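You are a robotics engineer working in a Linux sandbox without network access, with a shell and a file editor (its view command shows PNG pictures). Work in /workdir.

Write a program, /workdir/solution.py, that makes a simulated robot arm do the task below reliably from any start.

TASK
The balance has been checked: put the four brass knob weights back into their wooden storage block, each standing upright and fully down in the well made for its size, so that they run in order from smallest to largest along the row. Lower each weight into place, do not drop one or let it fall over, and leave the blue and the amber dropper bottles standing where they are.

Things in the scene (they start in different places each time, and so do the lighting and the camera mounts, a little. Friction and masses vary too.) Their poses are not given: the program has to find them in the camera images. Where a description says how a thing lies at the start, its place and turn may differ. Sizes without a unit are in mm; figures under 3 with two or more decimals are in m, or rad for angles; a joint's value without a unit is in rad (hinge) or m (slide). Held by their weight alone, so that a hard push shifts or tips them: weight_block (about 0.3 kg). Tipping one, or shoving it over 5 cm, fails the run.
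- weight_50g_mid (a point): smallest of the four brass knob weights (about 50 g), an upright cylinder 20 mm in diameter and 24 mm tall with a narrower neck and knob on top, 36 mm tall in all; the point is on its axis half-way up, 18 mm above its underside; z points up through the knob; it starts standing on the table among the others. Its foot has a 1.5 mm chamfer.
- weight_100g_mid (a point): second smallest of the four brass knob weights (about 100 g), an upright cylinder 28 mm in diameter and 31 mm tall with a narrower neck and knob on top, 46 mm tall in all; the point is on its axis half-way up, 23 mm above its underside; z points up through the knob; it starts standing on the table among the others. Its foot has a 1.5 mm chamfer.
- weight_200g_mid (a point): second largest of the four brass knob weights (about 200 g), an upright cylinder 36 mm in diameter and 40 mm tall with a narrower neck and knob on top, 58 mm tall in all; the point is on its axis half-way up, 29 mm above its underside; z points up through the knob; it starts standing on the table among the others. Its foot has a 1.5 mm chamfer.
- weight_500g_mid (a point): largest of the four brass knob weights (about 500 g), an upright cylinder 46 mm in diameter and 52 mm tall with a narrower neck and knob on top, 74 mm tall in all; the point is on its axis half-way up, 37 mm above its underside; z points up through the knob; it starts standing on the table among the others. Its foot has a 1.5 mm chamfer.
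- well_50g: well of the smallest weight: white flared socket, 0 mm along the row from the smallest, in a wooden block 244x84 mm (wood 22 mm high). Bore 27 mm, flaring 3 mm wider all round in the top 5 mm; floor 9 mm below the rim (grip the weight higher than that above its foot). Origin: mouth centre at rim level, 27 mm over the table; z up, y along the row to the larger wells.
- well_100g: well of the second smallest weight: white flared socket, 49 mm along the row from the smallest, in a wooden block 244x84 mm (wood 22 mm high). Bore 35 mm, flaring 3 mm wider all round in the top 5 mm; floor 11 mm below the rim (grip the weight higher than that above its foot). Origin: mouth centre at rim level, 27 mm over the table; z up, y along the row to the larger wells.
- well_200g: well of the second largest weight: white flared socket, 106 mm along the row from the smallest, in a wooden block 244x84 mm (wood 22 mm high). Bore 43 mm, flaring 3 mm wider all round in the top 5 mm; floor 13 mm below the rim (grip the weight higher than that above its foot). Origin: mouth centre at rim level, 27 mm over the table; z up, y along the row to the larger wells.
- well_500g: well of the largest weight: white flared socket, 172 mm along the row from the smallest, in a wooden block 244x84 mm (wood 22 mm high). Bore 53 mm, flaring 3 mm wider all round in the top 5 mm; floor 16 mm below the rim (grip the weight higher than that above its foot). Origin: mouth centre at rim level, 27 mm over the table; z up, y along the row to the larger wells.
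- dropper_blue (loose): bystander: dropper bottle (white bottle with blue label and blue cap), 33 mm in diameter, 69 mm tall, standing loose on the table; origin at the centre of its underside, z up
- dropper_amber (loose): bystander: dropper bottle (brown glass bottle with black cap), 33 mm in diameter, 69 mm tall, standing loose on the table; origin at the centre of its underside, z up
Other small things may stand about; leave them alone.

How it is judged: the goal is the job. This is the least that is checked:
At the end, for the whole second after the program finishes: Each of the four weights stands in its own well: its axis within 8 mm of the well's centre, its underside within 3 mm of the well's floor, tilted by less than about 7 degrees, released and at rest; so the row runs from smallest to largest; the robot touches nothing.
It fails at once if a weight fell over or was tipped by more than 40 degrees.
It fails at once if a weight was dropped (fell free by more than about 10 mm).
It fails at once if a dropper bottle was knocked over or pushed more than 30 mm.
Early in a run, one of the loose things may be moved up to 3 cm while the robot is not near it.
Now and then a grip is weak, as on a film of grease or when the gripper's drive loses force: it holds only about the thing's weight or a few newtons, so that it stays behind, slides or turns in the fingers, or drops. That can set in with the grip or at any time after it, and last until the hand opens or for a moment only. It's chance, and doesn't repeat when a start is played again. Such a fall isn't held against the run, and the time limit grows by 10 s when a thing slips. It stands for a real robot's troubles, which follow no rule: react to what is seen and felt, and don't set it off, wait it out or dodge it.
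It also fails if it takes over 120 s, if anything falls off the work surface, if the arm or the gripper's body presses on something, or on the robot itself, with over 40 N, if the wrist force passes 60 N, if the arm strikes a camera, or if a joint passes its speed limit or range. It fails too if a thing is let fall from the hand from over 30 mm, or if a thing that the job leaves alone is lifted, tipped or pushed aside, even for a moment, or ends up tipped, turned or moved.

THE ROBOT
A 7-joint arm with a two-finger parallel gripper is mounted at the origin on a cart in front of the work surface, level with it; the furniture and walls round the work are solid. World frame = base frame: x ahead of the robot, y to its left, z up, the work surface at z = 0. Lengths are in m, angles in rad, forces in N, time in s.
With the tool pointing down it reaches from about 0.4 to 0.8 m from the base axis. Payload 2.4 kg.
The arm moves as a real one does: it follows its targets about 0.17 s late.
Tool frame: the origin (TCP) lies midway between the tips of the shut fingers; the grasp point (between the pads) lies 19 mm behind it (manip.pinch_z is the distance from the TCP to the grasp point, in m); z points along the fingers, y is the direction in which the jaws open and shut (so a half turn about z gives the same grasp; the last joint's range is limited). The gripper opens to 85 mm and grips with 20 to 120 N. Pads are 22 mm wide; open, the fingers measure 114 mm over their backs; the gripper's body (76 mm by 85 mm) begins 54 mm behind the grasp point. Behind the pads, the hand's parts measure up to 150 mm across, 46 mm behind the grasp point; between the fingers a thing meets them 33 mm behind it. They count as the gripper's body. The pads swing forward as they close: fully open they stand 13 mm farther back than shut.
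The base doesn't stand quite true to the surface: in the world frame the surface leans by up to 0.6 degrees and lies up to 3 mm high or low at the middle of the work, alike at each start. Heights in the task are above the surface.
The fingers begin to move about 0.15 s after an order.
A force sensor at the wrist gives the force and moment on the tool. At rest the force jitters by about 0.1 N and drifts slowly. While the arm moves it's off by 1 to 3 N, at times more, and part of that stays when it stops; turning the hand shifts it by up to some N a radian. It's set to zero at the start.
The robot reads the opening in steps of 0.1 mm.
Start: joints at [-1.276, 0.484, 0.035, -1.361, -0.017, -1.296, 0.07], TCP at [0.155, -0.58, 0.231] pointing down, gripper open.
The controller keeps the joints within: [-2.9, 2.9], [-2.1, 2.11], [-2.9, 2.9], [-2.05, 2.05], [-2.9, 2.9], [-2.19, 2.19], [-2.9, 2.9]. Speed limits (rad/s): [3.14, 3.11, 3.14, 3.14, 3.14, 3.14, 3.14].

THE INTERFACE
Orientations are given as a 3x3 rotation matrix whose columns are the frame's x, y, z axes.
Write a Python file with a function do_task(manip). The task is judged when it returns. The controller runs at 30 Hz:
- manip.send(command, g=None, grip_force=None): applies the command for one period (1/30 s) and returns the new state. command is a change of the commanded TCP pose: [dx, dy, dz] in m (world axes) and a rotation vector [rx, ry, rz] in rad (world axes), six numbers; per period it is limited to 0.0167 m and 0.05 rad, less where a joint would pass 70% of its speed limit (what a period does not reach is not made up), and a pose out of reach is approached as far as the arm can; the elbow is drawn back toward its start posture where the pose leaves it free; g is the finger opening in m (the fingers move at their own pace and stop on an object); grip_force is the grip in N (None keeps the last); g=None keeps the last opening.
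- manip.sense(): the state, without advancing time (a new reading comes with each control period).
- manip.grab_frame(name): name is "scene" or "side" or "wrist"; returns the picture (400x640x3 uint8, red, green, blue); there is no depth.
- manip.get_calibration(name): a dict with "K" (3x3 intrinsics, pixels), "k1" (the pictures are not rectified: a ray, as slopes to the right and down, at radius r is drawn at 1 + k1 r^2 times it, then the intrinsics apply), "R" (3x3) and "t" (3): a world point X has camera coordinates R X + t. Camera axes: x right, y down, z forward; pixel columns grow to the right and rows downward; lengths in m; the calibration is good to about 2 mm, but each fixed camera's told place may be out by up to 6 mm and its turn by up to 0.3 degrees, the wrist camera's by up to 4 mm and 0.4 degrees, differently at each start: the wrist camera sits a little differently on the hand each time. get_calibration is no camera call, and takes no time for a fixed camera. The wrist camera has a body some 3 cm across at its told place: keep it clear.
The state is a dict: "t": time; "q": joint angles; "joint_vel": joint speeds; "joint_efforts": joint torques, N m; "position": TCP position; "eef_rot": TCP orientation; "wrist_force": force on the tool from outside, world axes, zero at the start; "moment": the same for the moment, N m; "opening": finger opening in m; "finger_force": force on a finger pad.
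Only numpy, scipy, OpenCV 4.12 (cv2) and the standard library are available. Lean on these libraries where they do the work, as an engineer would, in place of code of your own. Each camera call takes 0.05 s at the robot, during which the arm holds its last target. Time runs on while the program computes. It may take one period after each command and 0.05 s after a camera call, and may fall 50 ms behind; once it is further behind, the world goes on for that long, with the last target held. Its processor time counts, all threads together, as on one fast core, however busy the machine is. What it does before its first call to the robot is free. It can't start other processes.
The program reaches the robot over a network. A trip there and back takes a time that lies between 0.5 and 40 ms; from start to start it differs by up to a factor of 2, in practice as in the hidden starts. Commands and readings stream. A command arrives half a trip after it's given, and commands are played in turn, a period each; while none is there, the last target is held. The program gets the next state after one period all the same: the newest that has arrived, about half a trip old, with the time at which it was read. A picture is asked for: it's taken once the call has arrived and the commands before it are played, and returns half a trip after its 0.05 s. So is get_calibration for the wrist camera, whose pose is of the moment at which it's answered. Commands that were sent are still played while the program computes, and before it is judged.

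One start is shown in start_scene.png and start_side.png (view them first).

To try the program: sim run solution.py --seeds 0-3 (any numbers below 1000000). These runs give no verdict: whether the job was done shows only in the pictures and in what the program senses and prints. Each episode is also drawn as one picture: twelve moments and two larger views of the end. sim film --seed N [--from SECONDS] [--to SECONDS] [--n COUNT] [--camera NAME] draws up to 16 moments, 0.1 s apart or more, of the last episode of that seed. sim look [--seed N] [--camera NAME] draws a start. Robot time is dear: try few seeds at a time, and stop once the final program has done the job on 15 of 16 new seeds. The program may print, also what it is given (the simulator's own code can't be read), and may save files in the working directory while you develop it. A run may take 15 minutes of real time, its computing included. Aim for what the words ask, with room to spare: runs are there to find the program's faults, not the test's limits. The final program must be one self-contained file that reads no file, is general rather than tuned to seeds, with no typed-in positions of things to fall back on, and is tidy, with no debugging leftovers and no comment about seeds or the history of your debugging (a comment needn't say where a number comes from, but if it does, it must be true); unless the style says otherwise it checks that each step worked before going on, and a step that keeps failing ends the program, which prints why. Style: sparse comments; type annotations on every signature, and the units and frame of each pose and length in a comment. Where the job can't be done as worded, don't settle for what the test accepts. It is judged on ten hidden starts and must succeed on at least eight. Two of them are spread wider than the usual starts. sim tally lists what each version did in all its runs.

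View /workdir/start_scene.png

View /workdir/start_side.png

```bash
cd /workdir; ls -la; sim --help; sim run --help; sim look --help; sim film --help; nproc; python3 -V
```

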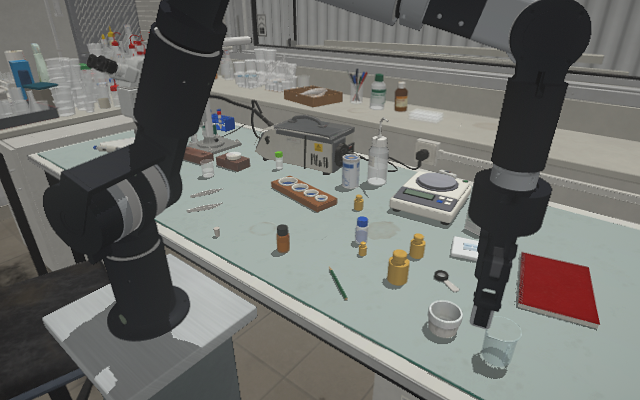

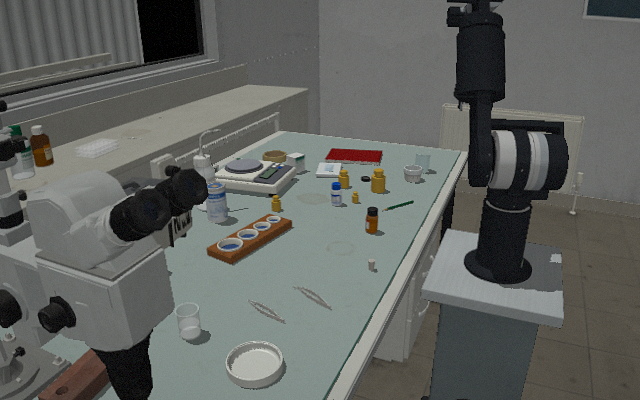

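```text
total 768
drwxr-xr-x  3 agent agent   4096 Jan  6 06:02 .
drwxr-xr-x 23 root  root    4096 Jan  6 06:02 ..
drwxr-xr-x  2 agent agent   4096 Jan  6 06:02 pics
-rw-r--r--  1 agent agent 335768 Jan  1  1970 start_scene.png
-rw-r--r--  1 agent agent 436612 Jan  1  1970 start_side.png
usage: sim [-h] {run,look,film,tally} ...

positional arguments:
  {run,look,film,tally}

options:
  -h, --help            show this help message and exit
usage: sim run [-h] [--seeds SEEDS] [--film] program

positional arguments:
  program

options:
  -h, --help     show this help message and exit
  --seeds SEEDS
  --film
usage: sim look [-h] [--seed SEED] [--camera CAMERA]

options:
  -h, --help       show this help message and exit
  --seed SEED
  --camera CAMERA
usage: sim film [-h] [--seed SEED] [--from START] [--to STOP] [--n N]
                [--camera CAMERA]

options:
  -h, --help       show this help message and exit
  --seed SEED
  --from START
  --to STOP
  --n N
  --camera CAMERA
4
Python 3.13.15
```

```bash
cd /workdir; for s in 1 2 3 4 5 6; do sim look --seed $s; done; sim look --seed 1 --camera wrist; ls pics
```

```text
picture: /workdir/pics/look_1.png
picture: /workdir/pics/look_2.png
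picture: /workdir/pics/look_3.png
picture: /workdir/pics/look_4.png
picture: /workdir/pics/look_5.png
picture: /workdir/pics/look_6.png
picture: /workdir/pics/look_7.png
look_1.png
look_2.png
look_3.png
look_4.png
look_5.png
look_6.png
look_7.png
```

```bash
cd /workdir; python3 -c "
import cv2,numpy as np
I=[cv2.imread(f'pics/look_{i}.png') for i in range(1,8)]
print([i.shape for i in I])
cv2.imwrite('m.png',np.vstack([np.hstack(I[i:i+2]) for i in (0,2,4)]))"
```

View /workdir/m.png

View /workdir/pics/look_7.png

```text
[(400, 640, 3), (400, 640, 3), (400, 640, 3), (400, 640, 3), (400, 640, 3), (400, 640, 3), (400, 640, 3)]
```

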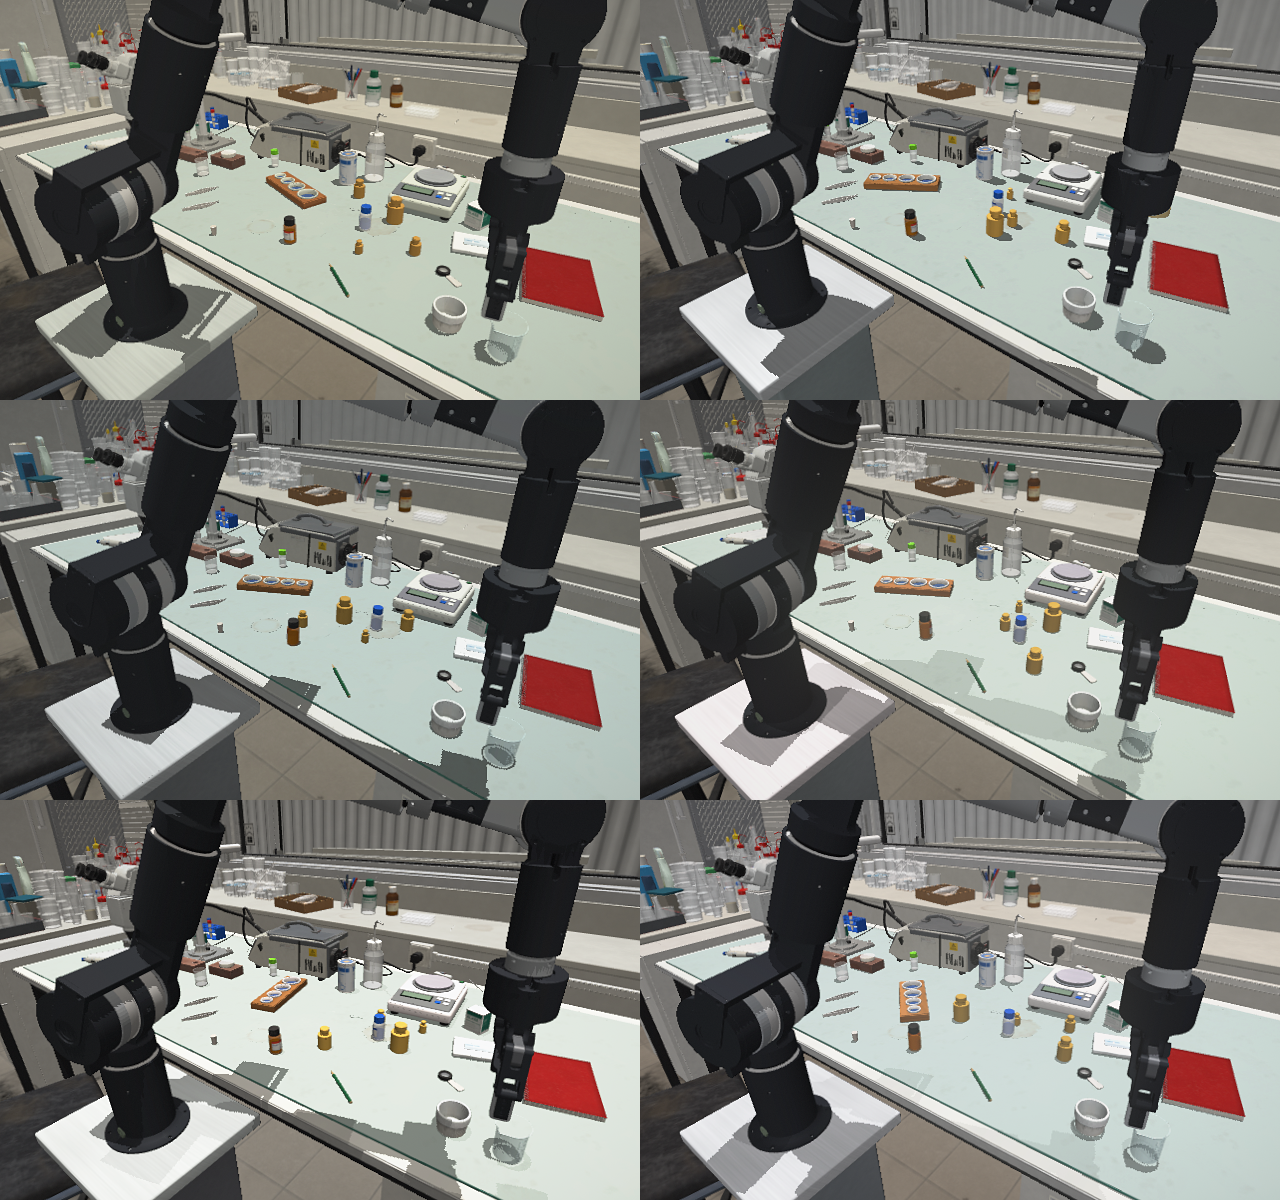

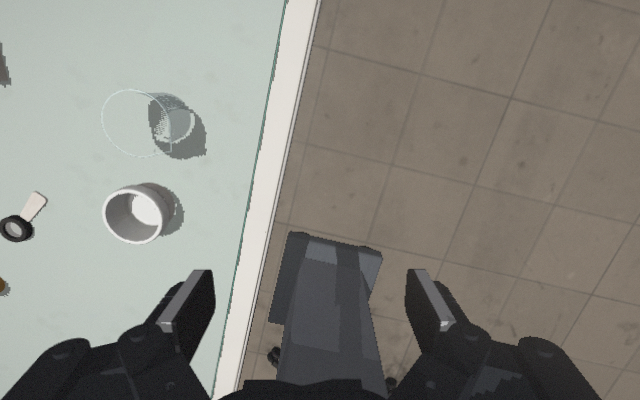

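```bash
cd /workdir; mkdir -p d; cat > probe.py <<'E'
import numpy as np, pickle
np.set_printoptions(precision=4,suppress=True)
def do_task(m):
    s=m.sense(); print(s, m.pinch_z, [a for a in dir(m) if a[0]!='_'])
    D={}
    for c in ('scene','side','wrist'):
        k=m.get_calibration(c); print(c,k, -k['R'].T@k['t']); D[c]=(m.grab_frame(c),k)
    R=s['eef_rot']; print(R.T@(-k['R'].T@k['t']-s['position']), R.T@k['R'].T)
    pickle.dump(D,open('d/p0.pkl','wb'))
E
sim run probe.py --seeds 1
```

```text
seed 1: ran (1.5 s)
  peaks (forces smoothed over 0.04 s; joint_speed as a share of its limit): {'wrist_N': 0.03, 'joint_speed': 0.0}
  printed:
    {'t': 0.0, 'q': array([-1.2763,  0.4855,  0.0354, -1.3619, -0.017 , -1.2965,  0.0701]), 'joint_vel': array([-0.0029, -0.0002,  0.0034,  0.0027,  0.0018,  0.0022,  0.0013]), 'joint_efforts': array([  0.2917, -35.1082,  -1.3889,  14.2453,  -0.5871,  -0.0034,
             0.0146]), 'position': array([ 0.1546, -0.5793,  0.2303]), 'eef_rot': array([[ 0.258 , -0.9662, -0.0005],
           [-0.9662, -0.258 ,  0.0019],
           [-0.002 ,  0.    , -1.    ]]), 'wrist_force': array([0., 0., 0.]), 'moment': array([ 0.0054, -0.0125,  0.0037]), 'finger_force': 0.0, 'opening': 0.085376} 0.0187 ['Unreachable', 'get_calibration', 'grab_frame', 'pinch_z', 'send', 'sense']
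    scene {'K': array([[392.492 ,   0.    , 321.2639],
           [  0.    , 392.492 , 202.5383],
           [  0.    ,   0.    ,   1.    ]]), 'k1': -0.027615374522993747, 'R': array([[ 0.6014, -0.7989, -0.0071],
           [-0.3692, -0.27  , -0.8893],
           [ 0.7085,  0.5374, -0.4574]]), 't': array([-0.3507,  0.2229,  0.7791])} [-0.2587 -0.6387  0.552 ]
    side {'K': array([[477.4463,   0.    , 320.8326],
           [  0.    , 477.4463, 198.4901],
           [  0.    ,   0.    ,   1.    ]]), 'k1': -0.10844443611161204, 'R': array([[-0.9189, -0.3944,  0.0015],
           [-0.1636,  0.3776, -0.9114],
           [ 0.3589, -0.8378, -0.4115]]), 't': array([0.4164, 0.1504, 1.1266])} [0.0029 1.0512 0.6   ]
    wrist {'K': array([[331.5866,   0.    , 320.6873],
           [  0.    , 331.5866, 201.0932],
           [  0.    ,   0.    ,   1.    ]]), 'k1': 0.01657046381818371, 'R': array([[-0.966 , -0.2585, -0.0006],
           [-0.2452,  0.9156,  0.3188],
           [-0.0819,  0.3081, -0.9478]]), 't': array([-0.0031,  0.5266,  0.5711])} [ 0.1729 -0.6589  0.3734]
    [ 0.0814  0.0029 -0.1433] [[ 0.0006 -0.9485 -0.3169]
     [ 1.      0.0007 -0.0004]
     [ 0.0006 -0.3169  0.9485]]
1 run
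```

```bash
cd /workdir; cat > t.py <<'E'
import pickle,cv2,numpy as np
D=pickle.load(open('d/p0.pkl','rb'))
o=[]
for c in('scene','side'):
    im,k=D[c]
    X,Y=np.meshgrid(np.arange(1.0,0.2,-.002),np.arange(.7,-.7,-.002),indexing='ij')
    P=np.stack([X,Y,0*X],-1)@k['R'].T+k['t']; u=P[...,:2]/P[...,2:]; u*=1+k['k1']*(u**2).sum(-1,keepdims=True)
    u=(u*k['K'][0,0]+k['K'][:2,2]).astype('f4')
    w=cv2.remap(im,u,None,1)
    w[::50]//=2; w[:,::50]//=2
    o.append(w)
cv2.imwrite('m.png',cv2.resize(np.vstack(o),None,fx=1.4,fy=1.4)[...,::-1])
E
python3 t.py
```

View /workdir/m.png

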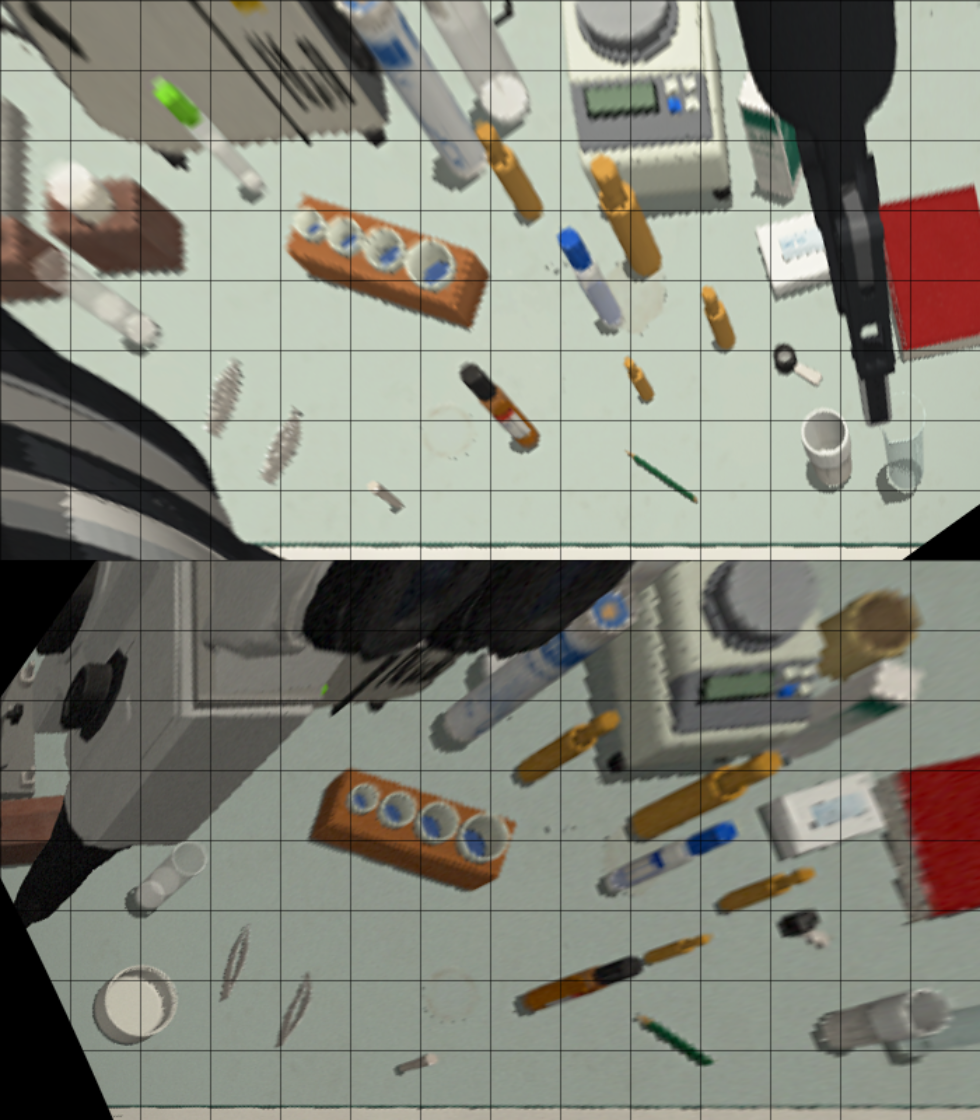

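```bash
cd /workdir; cat > probe.py <<'E'
import numpy as np, pickle, glob
from scipy.spatial.transform import Rotation as Ro
np.set_printoptions(precision=4,suppress=True)
def down(y): return np.array([[np.cos(y),np.sin(y),0],[np.sin(y),-np.cos(y),0],[0,0,-1]])
def do_task(m):
    s=m.sense(); C=[s['position'].copy(),s['eef_rot'].copy()]
    D=[]
    def snap(c):
        im=m.grab_frame(c); D.append((c,im,m.get_calibration(c),m.sense()))
    def go(p,y):
        d=np.array(p)-C[0]; r=Ro.from_matrix(down(y)@C[1].T).as_rotvec()
        n=int(max(np.linalg.norm(d)/.013,np.linalg.norm(r)/.045)*1.5)+8
        u=np.linspace(0,1,n+1); u=np.diff(u*u*(3-2*u))
        for a in u: s=m.send(np.r_[d*a,r*a])
        e=[]
        for i in range(14):
            s=m.send(np.zeros(6)); e.append(np.linalg.norm(s['position']-p)*1e3)
        C[:]=np.array(p),down(y)
        print(round(s['t'],2),s['position']-p,Ro.from_matrix(s['eef_rot']@down(y).T).as_rotvec(),s['q'],s['wrist_force'],np.round(e,1))
        snap('wrist')
    snap('scene');snap('side');snap('wrist')
    go([.45,-.25,.28],-.5)
    go([.58,-.18,.28],0)
    go([.58,.12,.28],0)
    snap('scene');snap('side')
    go([.58,.14,.15],0)
    go([.58,.14,.15],1.4)
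    go([.58,.14,.15],-1.4)
    go([.55,-.18,.15],-1.4)
    go([.55,-.18,.15],0)
    for g in (.046,.02,0):
        o=[m.send(np.zeros(6),g)['opening'] for i in range(22)]
        print(np.array(o)); snap('wrist')
    k=D[0][2]['K'][0,0]
    pickle.dump(D,open('d/s%d.pkl'%(k*1000),'wb')); print(k)
E
sim run probe.py --seeds 1-3; sim run probe.py --seeds 5; ls d
```

```text
seed 1: ran (21.96 s, 0.12 s of it while the program computed)
  peaks (forces smoothed over 0.04 s; joint_speed as a share of its limit): {'wrist_N': 0.9, 'joint_speed': 0.35}
  printed:
    2.62 [-0.0003 -0.001   0.0009] [-0.0017 -0.0012 -0.0009] [-0.6111  0.2364  0.2093 -1.5803 -0.0512 -1.3284  0.1062] [ 1.8359  4.076  -0.2215] [9.1 6.2 3.9 2.3 1.5 1.3 1.3 1.5 1.6 1.6 1.5 1.5 1.4 1.4]
    4.0 [-0.0003 -0.0009  0.0014] [-0.0013 -0.0022 -0.0007] [-0.4297  0.4369  0.2769 -1.3051 -0.1183 -1.4129 -0.1579] [ 1.6006  6.4722 -0.0307] [14.1  9.8  6.6  4.3  2.6  1.5  1.   0.9  1.   1.3  1.6  1.7  1.7  1.7]
    5.94 [ 0.0002 -0.0014  0.001 ] [-0.0007 -0.0021 -0.0015] [ 0.0974  0.407   0.2371 -1.3484 -0.0959 -1.3954  0.3345] [1.3278 6.1327 0.1618] [11.6  7.8  4.9  3.   2.1  1.8  1.8  2.   2.   2.   1.9  1.9  1.8  1.7]
    7.38 [ 0.0001 -0.0006  0.0016] [-0.0001 -0.0025 -0.0003] [ 0.1943  0.5218  0.1434 -1.5089 -0.0805 -1.1143  0.3552] [1.3825 5.8955 0.2987] [15.9 11.5  8.2  5.8  4.3  3.4  2.9  2.7  2.5  2.4  2.3  2.1  1.9  1.7]
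    9.73 [ 0.0003 -0.0004  0.0016] [ 0.002  -0.0017 -0.0006] [ 0.113   0.5074  0.2563 -1.5346 -0.1361 -1.1149 -1.0007] [-3.8744  9.3534  0.4325] [1.2 1.2 1.  0.7 0.4 0.3 0.5 0.7 0.9 1.1 1.3 1.5 1.6 1.6]
    13.65 [ 0.0001 -0.0004  0.001 ] [-0.0018 -0.      0.0001] [ 0.4389  0.604  -0.2212 -1.4198  0.136  -1.1333  1.5985] [0.0972 0.0682 0.1291] [0.7 0.7 0.8 0.9 0.9 0.9 0.8 0.8 0.8 0.9 1.  1.  1.  1.1]
    15.69 [0.0006 0.0004 0.0004] [-0.0018  0.0002  0.0017] [-0.1505  0.5495 -0.1525 -1.4953  0.087  -1.1032  1.0788] [-0.1778 -0.1175 -0.3718] [9.5 6.4 4.2 2.8 2.  1.6 1.4 1.2 1.  0.9 0.8 0.8 0.8 0.8]
    18.03 [-0.0006 -0.0007  0.0013] [-0.0005 -0.0017 -0.0004] [-0.3449  0.4888  0.1212 -1.5628 -0.0641 -1.0922 -0.2073] [1.674  6.4356 0.1489] [1.1 1.1 1.1 1.1 1.1 1.1 1.2 1.3 1.4 1.5 1.6 1.6 1.6 1.6]
    [0.0854 0.0854 0.0854 0.0854 0.0854 0.082  0.0777 0.0732 0.0686 0.0639
     0.059  0.0541 0.049  0.0463 0.0461 0.046  0.046  0.046  0.046  0.046
     0.046  0.046 ]
    [0.046  0.046  0.046  0.046  0.046  0.0425 0.0376 0.0328 0.0278 0.0228
     0.0202 0.02   0.02   0.02   0.02   0.02   0.02   0.02   0.02   0.02
     0.02   0.02  ]
    [0.02   0.02   0.02   0.02   0.02   0.0164 0.0116 0.0067 0.0017 0.0001
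     0.     0.     0.     0.     0.     0.     0.     0.     0.     0.
     0.     0.    ]
    392.49199290881484
seed 2: ran (21.84 s)
  peaks (forces smoothed over 0.04 s; joint_speed as a share of its limit): {'wrist_N': 0.9, 'joint_speed': 0.35}
  printed:
    2.62 [-0.0003 -0.001   0.0009] [-0.0016 -0.0012 -0.0009] [-0.6111  0.2363  0.2093 -1.5803 -0.0512 -1.3284  0.1062] [-0.066   1.1727  0.0673] [9.1 6.2 3.9 2.3 1.5 1.3 1.3 1.5 1.6 1.6 1.5 1.5 1.4 1.4]
    4.0 [-0.0003 -0.0009  0.0014] [-0.0013 -0.0022 -0.0007] [-0.4297  0.4369  0.2769 -1.3051 -0.1183 -1.4129 -0.1579] [-0.3896  2.2072  0.3547] [14.1  9.8  6.6  4.3  2.6  1.5  1.   0.9  1.   1.3  1.6  1.7  1.7  1.7]
    5.94 [ 0.0002 -0.0014  0.001 ] [-0.0007 -0.0021 -0.0016] [ 0.0974  0.407   0.2371 -1.3484 -0.0959 -1.3954  0.3345] [-0.5982  2.0293  0.2835] [11.6  7.8  4.9  3.   2.1  1.8  1.8  2.   2.   2.   1.9  1.9  1.8  1.7]
    7.38 [ 0.0001 -0.0006  0.0016] [-0.0001 -0.0024 -0.0003] [ 0.1943  0.5218  0.1434 -1.5089 -0.0805 -1.1143  0.3552] [-0.6281  2.2789  0.036 ] [15.9 11.5  8.2  5.8  4.3  3.4  2.9  2.7  2.5  2.4  2.3  2.1  1.9  1.7]
    9.72 [ 0.0003 -0.0004  0.0016] [ 0.002  -0.0017 -0.0006] [ 0.113   0.5074  0.2563 -1.5347 -0.1361 -1.1149 -1.0007] [-2.7775  1.9161  0.1275] [1.2 1.2 1.  0.7 0.4 0.3 0.5 0.7 0.9 1.1 1.3 1.5 1.6 1.6]
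    13.63 [ 0.0001 -0.0004  0.001 ] [-0.0018 -0.0001  0.0001] [ 0.4389  0.604  -0.2212 -1.4198  0.136  -1.1333  1.5985] [ 0.0714 -0.4898  0.1475] [0.7 0.7 0.8 0.9 0.9 0.8 0.8 0.8 0.8 0.9 1.  1.  1.  1.1]
    15.68 [0.0006 0.0004 0.0004] [-0.0017  0.0002  0.0017] [-0.1505  0.5495 -0.1525 -1.4954  0.087  -1.1032  1.0788] [0.1053 0.1781 0.2431] [9.5 6.4 4.2 2.8 2.  1.6 1.4 1.2 1.  0.9 0.8 0.8 0.8 0.8]
    18.02 [-0.0006 -0.0007  0.0013] [-0.0005 -0.0017 -0.0005] [-0.3449  0.4888  0.1212 -1.5628 -0.0641 -1.0922 -0.2073] [-0.593   1.7498  0.1903] [1.1 1.1 1.1 1.1 1.1 1.1 1.2 1.3 1.4 1.5 1.6 1.6 1.6 1.6]
    [0.0854 0.0854 0.0854 0.0854 0.0854 0.082  0.0777 0.0732 0.0686 0.0639
     0.059  0.0541 0.049  0.0463 0.0461 0.046  0.046  0.046  0.046  0.046
     0.046  0.046 ]
    [0.046  0.046  0.046  0.046  0.046  0.0425 0.0376 0.0328 0.0278 0.0228
     0.0202 0.02   0.02   0.02   0.02   0.02   0.02   0.02   0.02   0.02
     0.02   0.02  ]
    [0.02   0.02   0.02   0.02   0.02   0.0164 0.0116 0.0067 0.0017 0.0001
     0.     0.     0.     0.     0.     0.     0.     0.     0.     0.
     0.     0.    ]
    392.49199290881484
seed 3: ran (22.02 s, 0.16 s of it while the program computed)
  peaks (forces smoothed over 0.04 s; joint_speed as a share of its limit): {'wrist_N': 0.9, 'joint_speed': 0.35}
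  printed:
    2.63 [-0.0003 -0.001   0.0009] [-0.0016 -0.0012 -0.0008] [-0.6111  0.2364  0.2093 -1.5803 -0.0512 -1.3284  0.1062] [-1.1439  0.1798 -0.5854] [9.1 6.2 3.9 2.3 1.5 1.3 1.3 1.5 1.6 1.6 1.5 1.5 1.4 1.4]
    4.02 [-0.0003 -0.0009  0.0014] [-0.0013 -0.0022 -0.0007] [-0.4297  0.4369  0.2769 -1.3051 -0.1183 -1.4129 -0.1579] [-1.765   0.2815 -0.4432] [14.1  9.8  6.6  4.3  2.6  1.5  1.   0.9  1.   1.3  1.6  1.7  1.7  1.7]
    5.96 [ 0.0002 -0.0014  0.001 ] [-0.0007 -0.0021 -0.0015] [ 0.0974  0.407   0.2371 -1.3484 -0.0959 -1.3954  0.3345] [-1.6637 -0.1616 -0.4327] [11.6  7.8  4.9  3.   2.1  1.8  1.8  2.   2.   2.   1.9  1.9  1.8  1.7]
    7.4 [ 0.0001 -0.0006  0.0016] [-0.0001 -0.0025 -0.0003] [ 0.1943  0.5218  0.1434 -1.5089 -0.0805 -1.1143  0.3552] [-1.9621 -0.0975 -0.7235] [15.9 11.5  8.2  5.8  4.3  3.4  2.9  2.7  2.5  2.4  2.3  2.1  1.9  1.7]
    9.74 [ 0.0003 -0.0004  0.0016] [ 0.002  -0.0017 -0.0006] [ 0.113   0.5074  0.2563 -1.5347 -0.1361 -1.1149 -1.0007] [-2.4594 -1.9175 -0.3604] [1.2 1.2 1.  0.7 0.4 0.3 0.5 0.7 0.9 1.1 1.3 1.5 1.6 1.6]
    13.65 [ 0.0001 -0.0004  0.001 ] [-0.0018 -0.      0.0001] [ 0.4389  0.604  -0.2212 -1.4198  0.136  -1.1333  1.5985] [ 0.4124  0.0501 -0.7591] [0.7 0.7 0.8 0.9 0.9 0.8 0.8 0.8 0.8 0.9 1.  1.  1.  1.1]
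    15.7 [0.0006 0.0004 0.0004] [-0.0018  0.0002  0.0017] [-0.1505  0.5495 -0.1525 -1.4953  0.087  -1.1032  1.0788] [ 0.6353 -0.3299 -0.563 ] [9.5 6.4 4.2 2.8 2.  1.6 1.4 1.2 1.  0.9 0.8 0.8 0.8 0.8]
    18.04 [-0.0006 -0.0007  0.0013] [-0.0005 -0.0017 -0.0004] [-0.3449  0.4888  0.1212 -1.5628 -0.0641 -1.0922 -0.2073] [-1.823  -0.0866 -0.3461] [1.1 1.1 1.1 1.1 1.1 1.1 1.2 1.3 1.4 1.5 1.6 1.6 1.6 1.6]
    [0.0854 0.0854 0.0854 0.0854 0.0854 0.082  0.0777 0.0732 0.0686 0.0639
     0.059  0.0541 0.049  0.0463 0.0461 0.046  0.046  0.046  0.046  0.046
     0.046  0.046 ]
    [0.046  0.046  0.046  0.046  0.046  0.0425 0.0376 0.0328 0.0278 0.0228
     0.0202 0.02   0.02   0.02   0.02   0.02   0.02   0.02   0.02   0.02
     0.02   0.02  ]
    [0.02   0.02   0.02   0.02   0.02   0.0164 0.0116 0.0067 0.0017 0.0001
     0.     0.     0.     0.     0.     0.     0.     0.     0.     0.
     0.     0.    ]
    392.49199290881484
seed 1 drawn, picture: /workdir/pics/film_4_1.png
seed 2 drawn, picture: /workdir/pics/film_4_2.png
seed 3 drawn, picture: /workdir/pics/film_4_3.png
3 run
seed 5: ran (21.79 s)
  peaks (forces smoothed over 0.04 s; joint_speed as a share of its limit): {'wrist_N': 0.9, 'joint_speed': 0.35}
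  printed:
    2.62 [-0.0003 -0.001   0.0009] [-0.0016 -0.0013 -0.0008] [-0.6105  0.2365  0.2086 -1.5802 -0.051  -1.3284  0.106 ] [-1.473  -1.8233  0.4425] [8.3 5.6 3.4 2.  1.4 1.3 1.3 1.5 1.6 1.6 1.5 1.5 1.4 1.4]
    3.99 [-0.0003 -0.0009  0.0014] [-0.0012 -0.0022 -0.0007] [-0.4292  0.437   0.2762 -1.3049 -0.118  -1.4129 -0.1582] [-2.1928 -3.2796  0.2195] [12.9  8.9  5.9  3.8  2.2  1.3  0.9  0.9  1.   1.4  1.6  1.7  1.7  1.7]
    5.93 [ 0.0002 -0.0014  0.001 ] [-0.0006 -0.0021 -0.0015] [ 0.0978  0.4071  0.2365 -1.3482 -0.0956 -1.3954  0.3343] [-1.8763 -3.4971  0.096 ] [10.6  6.9  4.3  2.7  2.   1.8  1.9  2.   2.   2.   1.9  1.9  1.8  1.7]
    7.36 [ 0.     -0.0006  0.0016] [-0.0002 -0.0024 -0.0003] [ 0.1946  0.5219  0.143  -1.5089 -0.0803 -1.1142  0.355 ] [-1.9807 -3.2418 -0.0575] [14.7 10.6  7.5  5.4  4.1  3.3  2.9  2.6  2.5  2.4  2.2  2.1  1.9  1.7]
    9.7 [ 0.0003 -0.0004  0.0016] [ 0.002  -0.0017 -0.0005] [ 0.1135  0.5075  0.2555 -1.5345 -0.1357 -1.1149 -1.0011] [ 0.9915 -5.8606  0.1402] [1.2 1.2 1.  0.6 0.3 0.4 0.6 0.8 0.9 1.1 1.3 1.5 1.6 1.6]
    13.61 [ 0.0001 -0.0004  0.001 ] [-0.0018 -0.0001  0.    ] [ 0.4384  0.6038 -0.2204 -1.42    0.1355 -1.1332  1.5988] [ 0.5573 -0.197  -0.3219] [0.7 0.7 0.9 0.9 0.9 0.8 0.8 0.8 0.9 0.9 1.  1.  1.1 1.1]
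    15.65 [0.0006 0.0004 0.0004] [-0.0018  0.0002  0.0017] [-0.1509  0.5494 -0.152  -1.4954  0.0867 -1.1032  1.079 ] [ 0.6293 -0.1933 -0.3289] [8.6 5.8 3.8 2.6 1.9 1.5 1.3 1.1 1.  0.9 0.8 0.8 0.8 0.9]
    17.99 [-0.0006 -0.0006  0.0013] [-0.0005 -0.0017 -0.0004] [-0.3446  0.4889  0.1208 -1.5626 -0.0639 -1.0922 -0.2075] [-1.4698 -3.1702 -0.5114] [1.1 1.1 1.1 1.1 1.1 1.2 1.2 1.3 1.4 1.5 1.6 1.6 1.6 1.6]
    [0.0854 0.0854 0.0854 0.0854 0.0849 0.0809 0.0765 0.0721 0.0675 0.0627
     0.0579 0.0529 0.0479 0.0462 0.0461 0.046  0.046  0.046  0.046  0.046
     0.046  0.046 ]
    [0.046  0.046  0.046  0.046  0.0454 0.0413 0.0365 0.0315 0.0265 0.0215
     0.0201 0.02   0.02   0.02   0.02   0.02   0.02   0.02   0.02   0.02
     0.02   0.02  ]
    [0.02   0.02   0.02   0.02   0.0195 0.0152 0.0104 0.0055 0.0009 0.0001
     0.     0.     0.     0.     0.     0.     0.     0.     0.     0.
     0.     0.    ]
    392.49199290881484
seed 5 drawn, picture: /workdir/pics/film_5_5.png
1 run
p0.pkl
s392491.pkl
```

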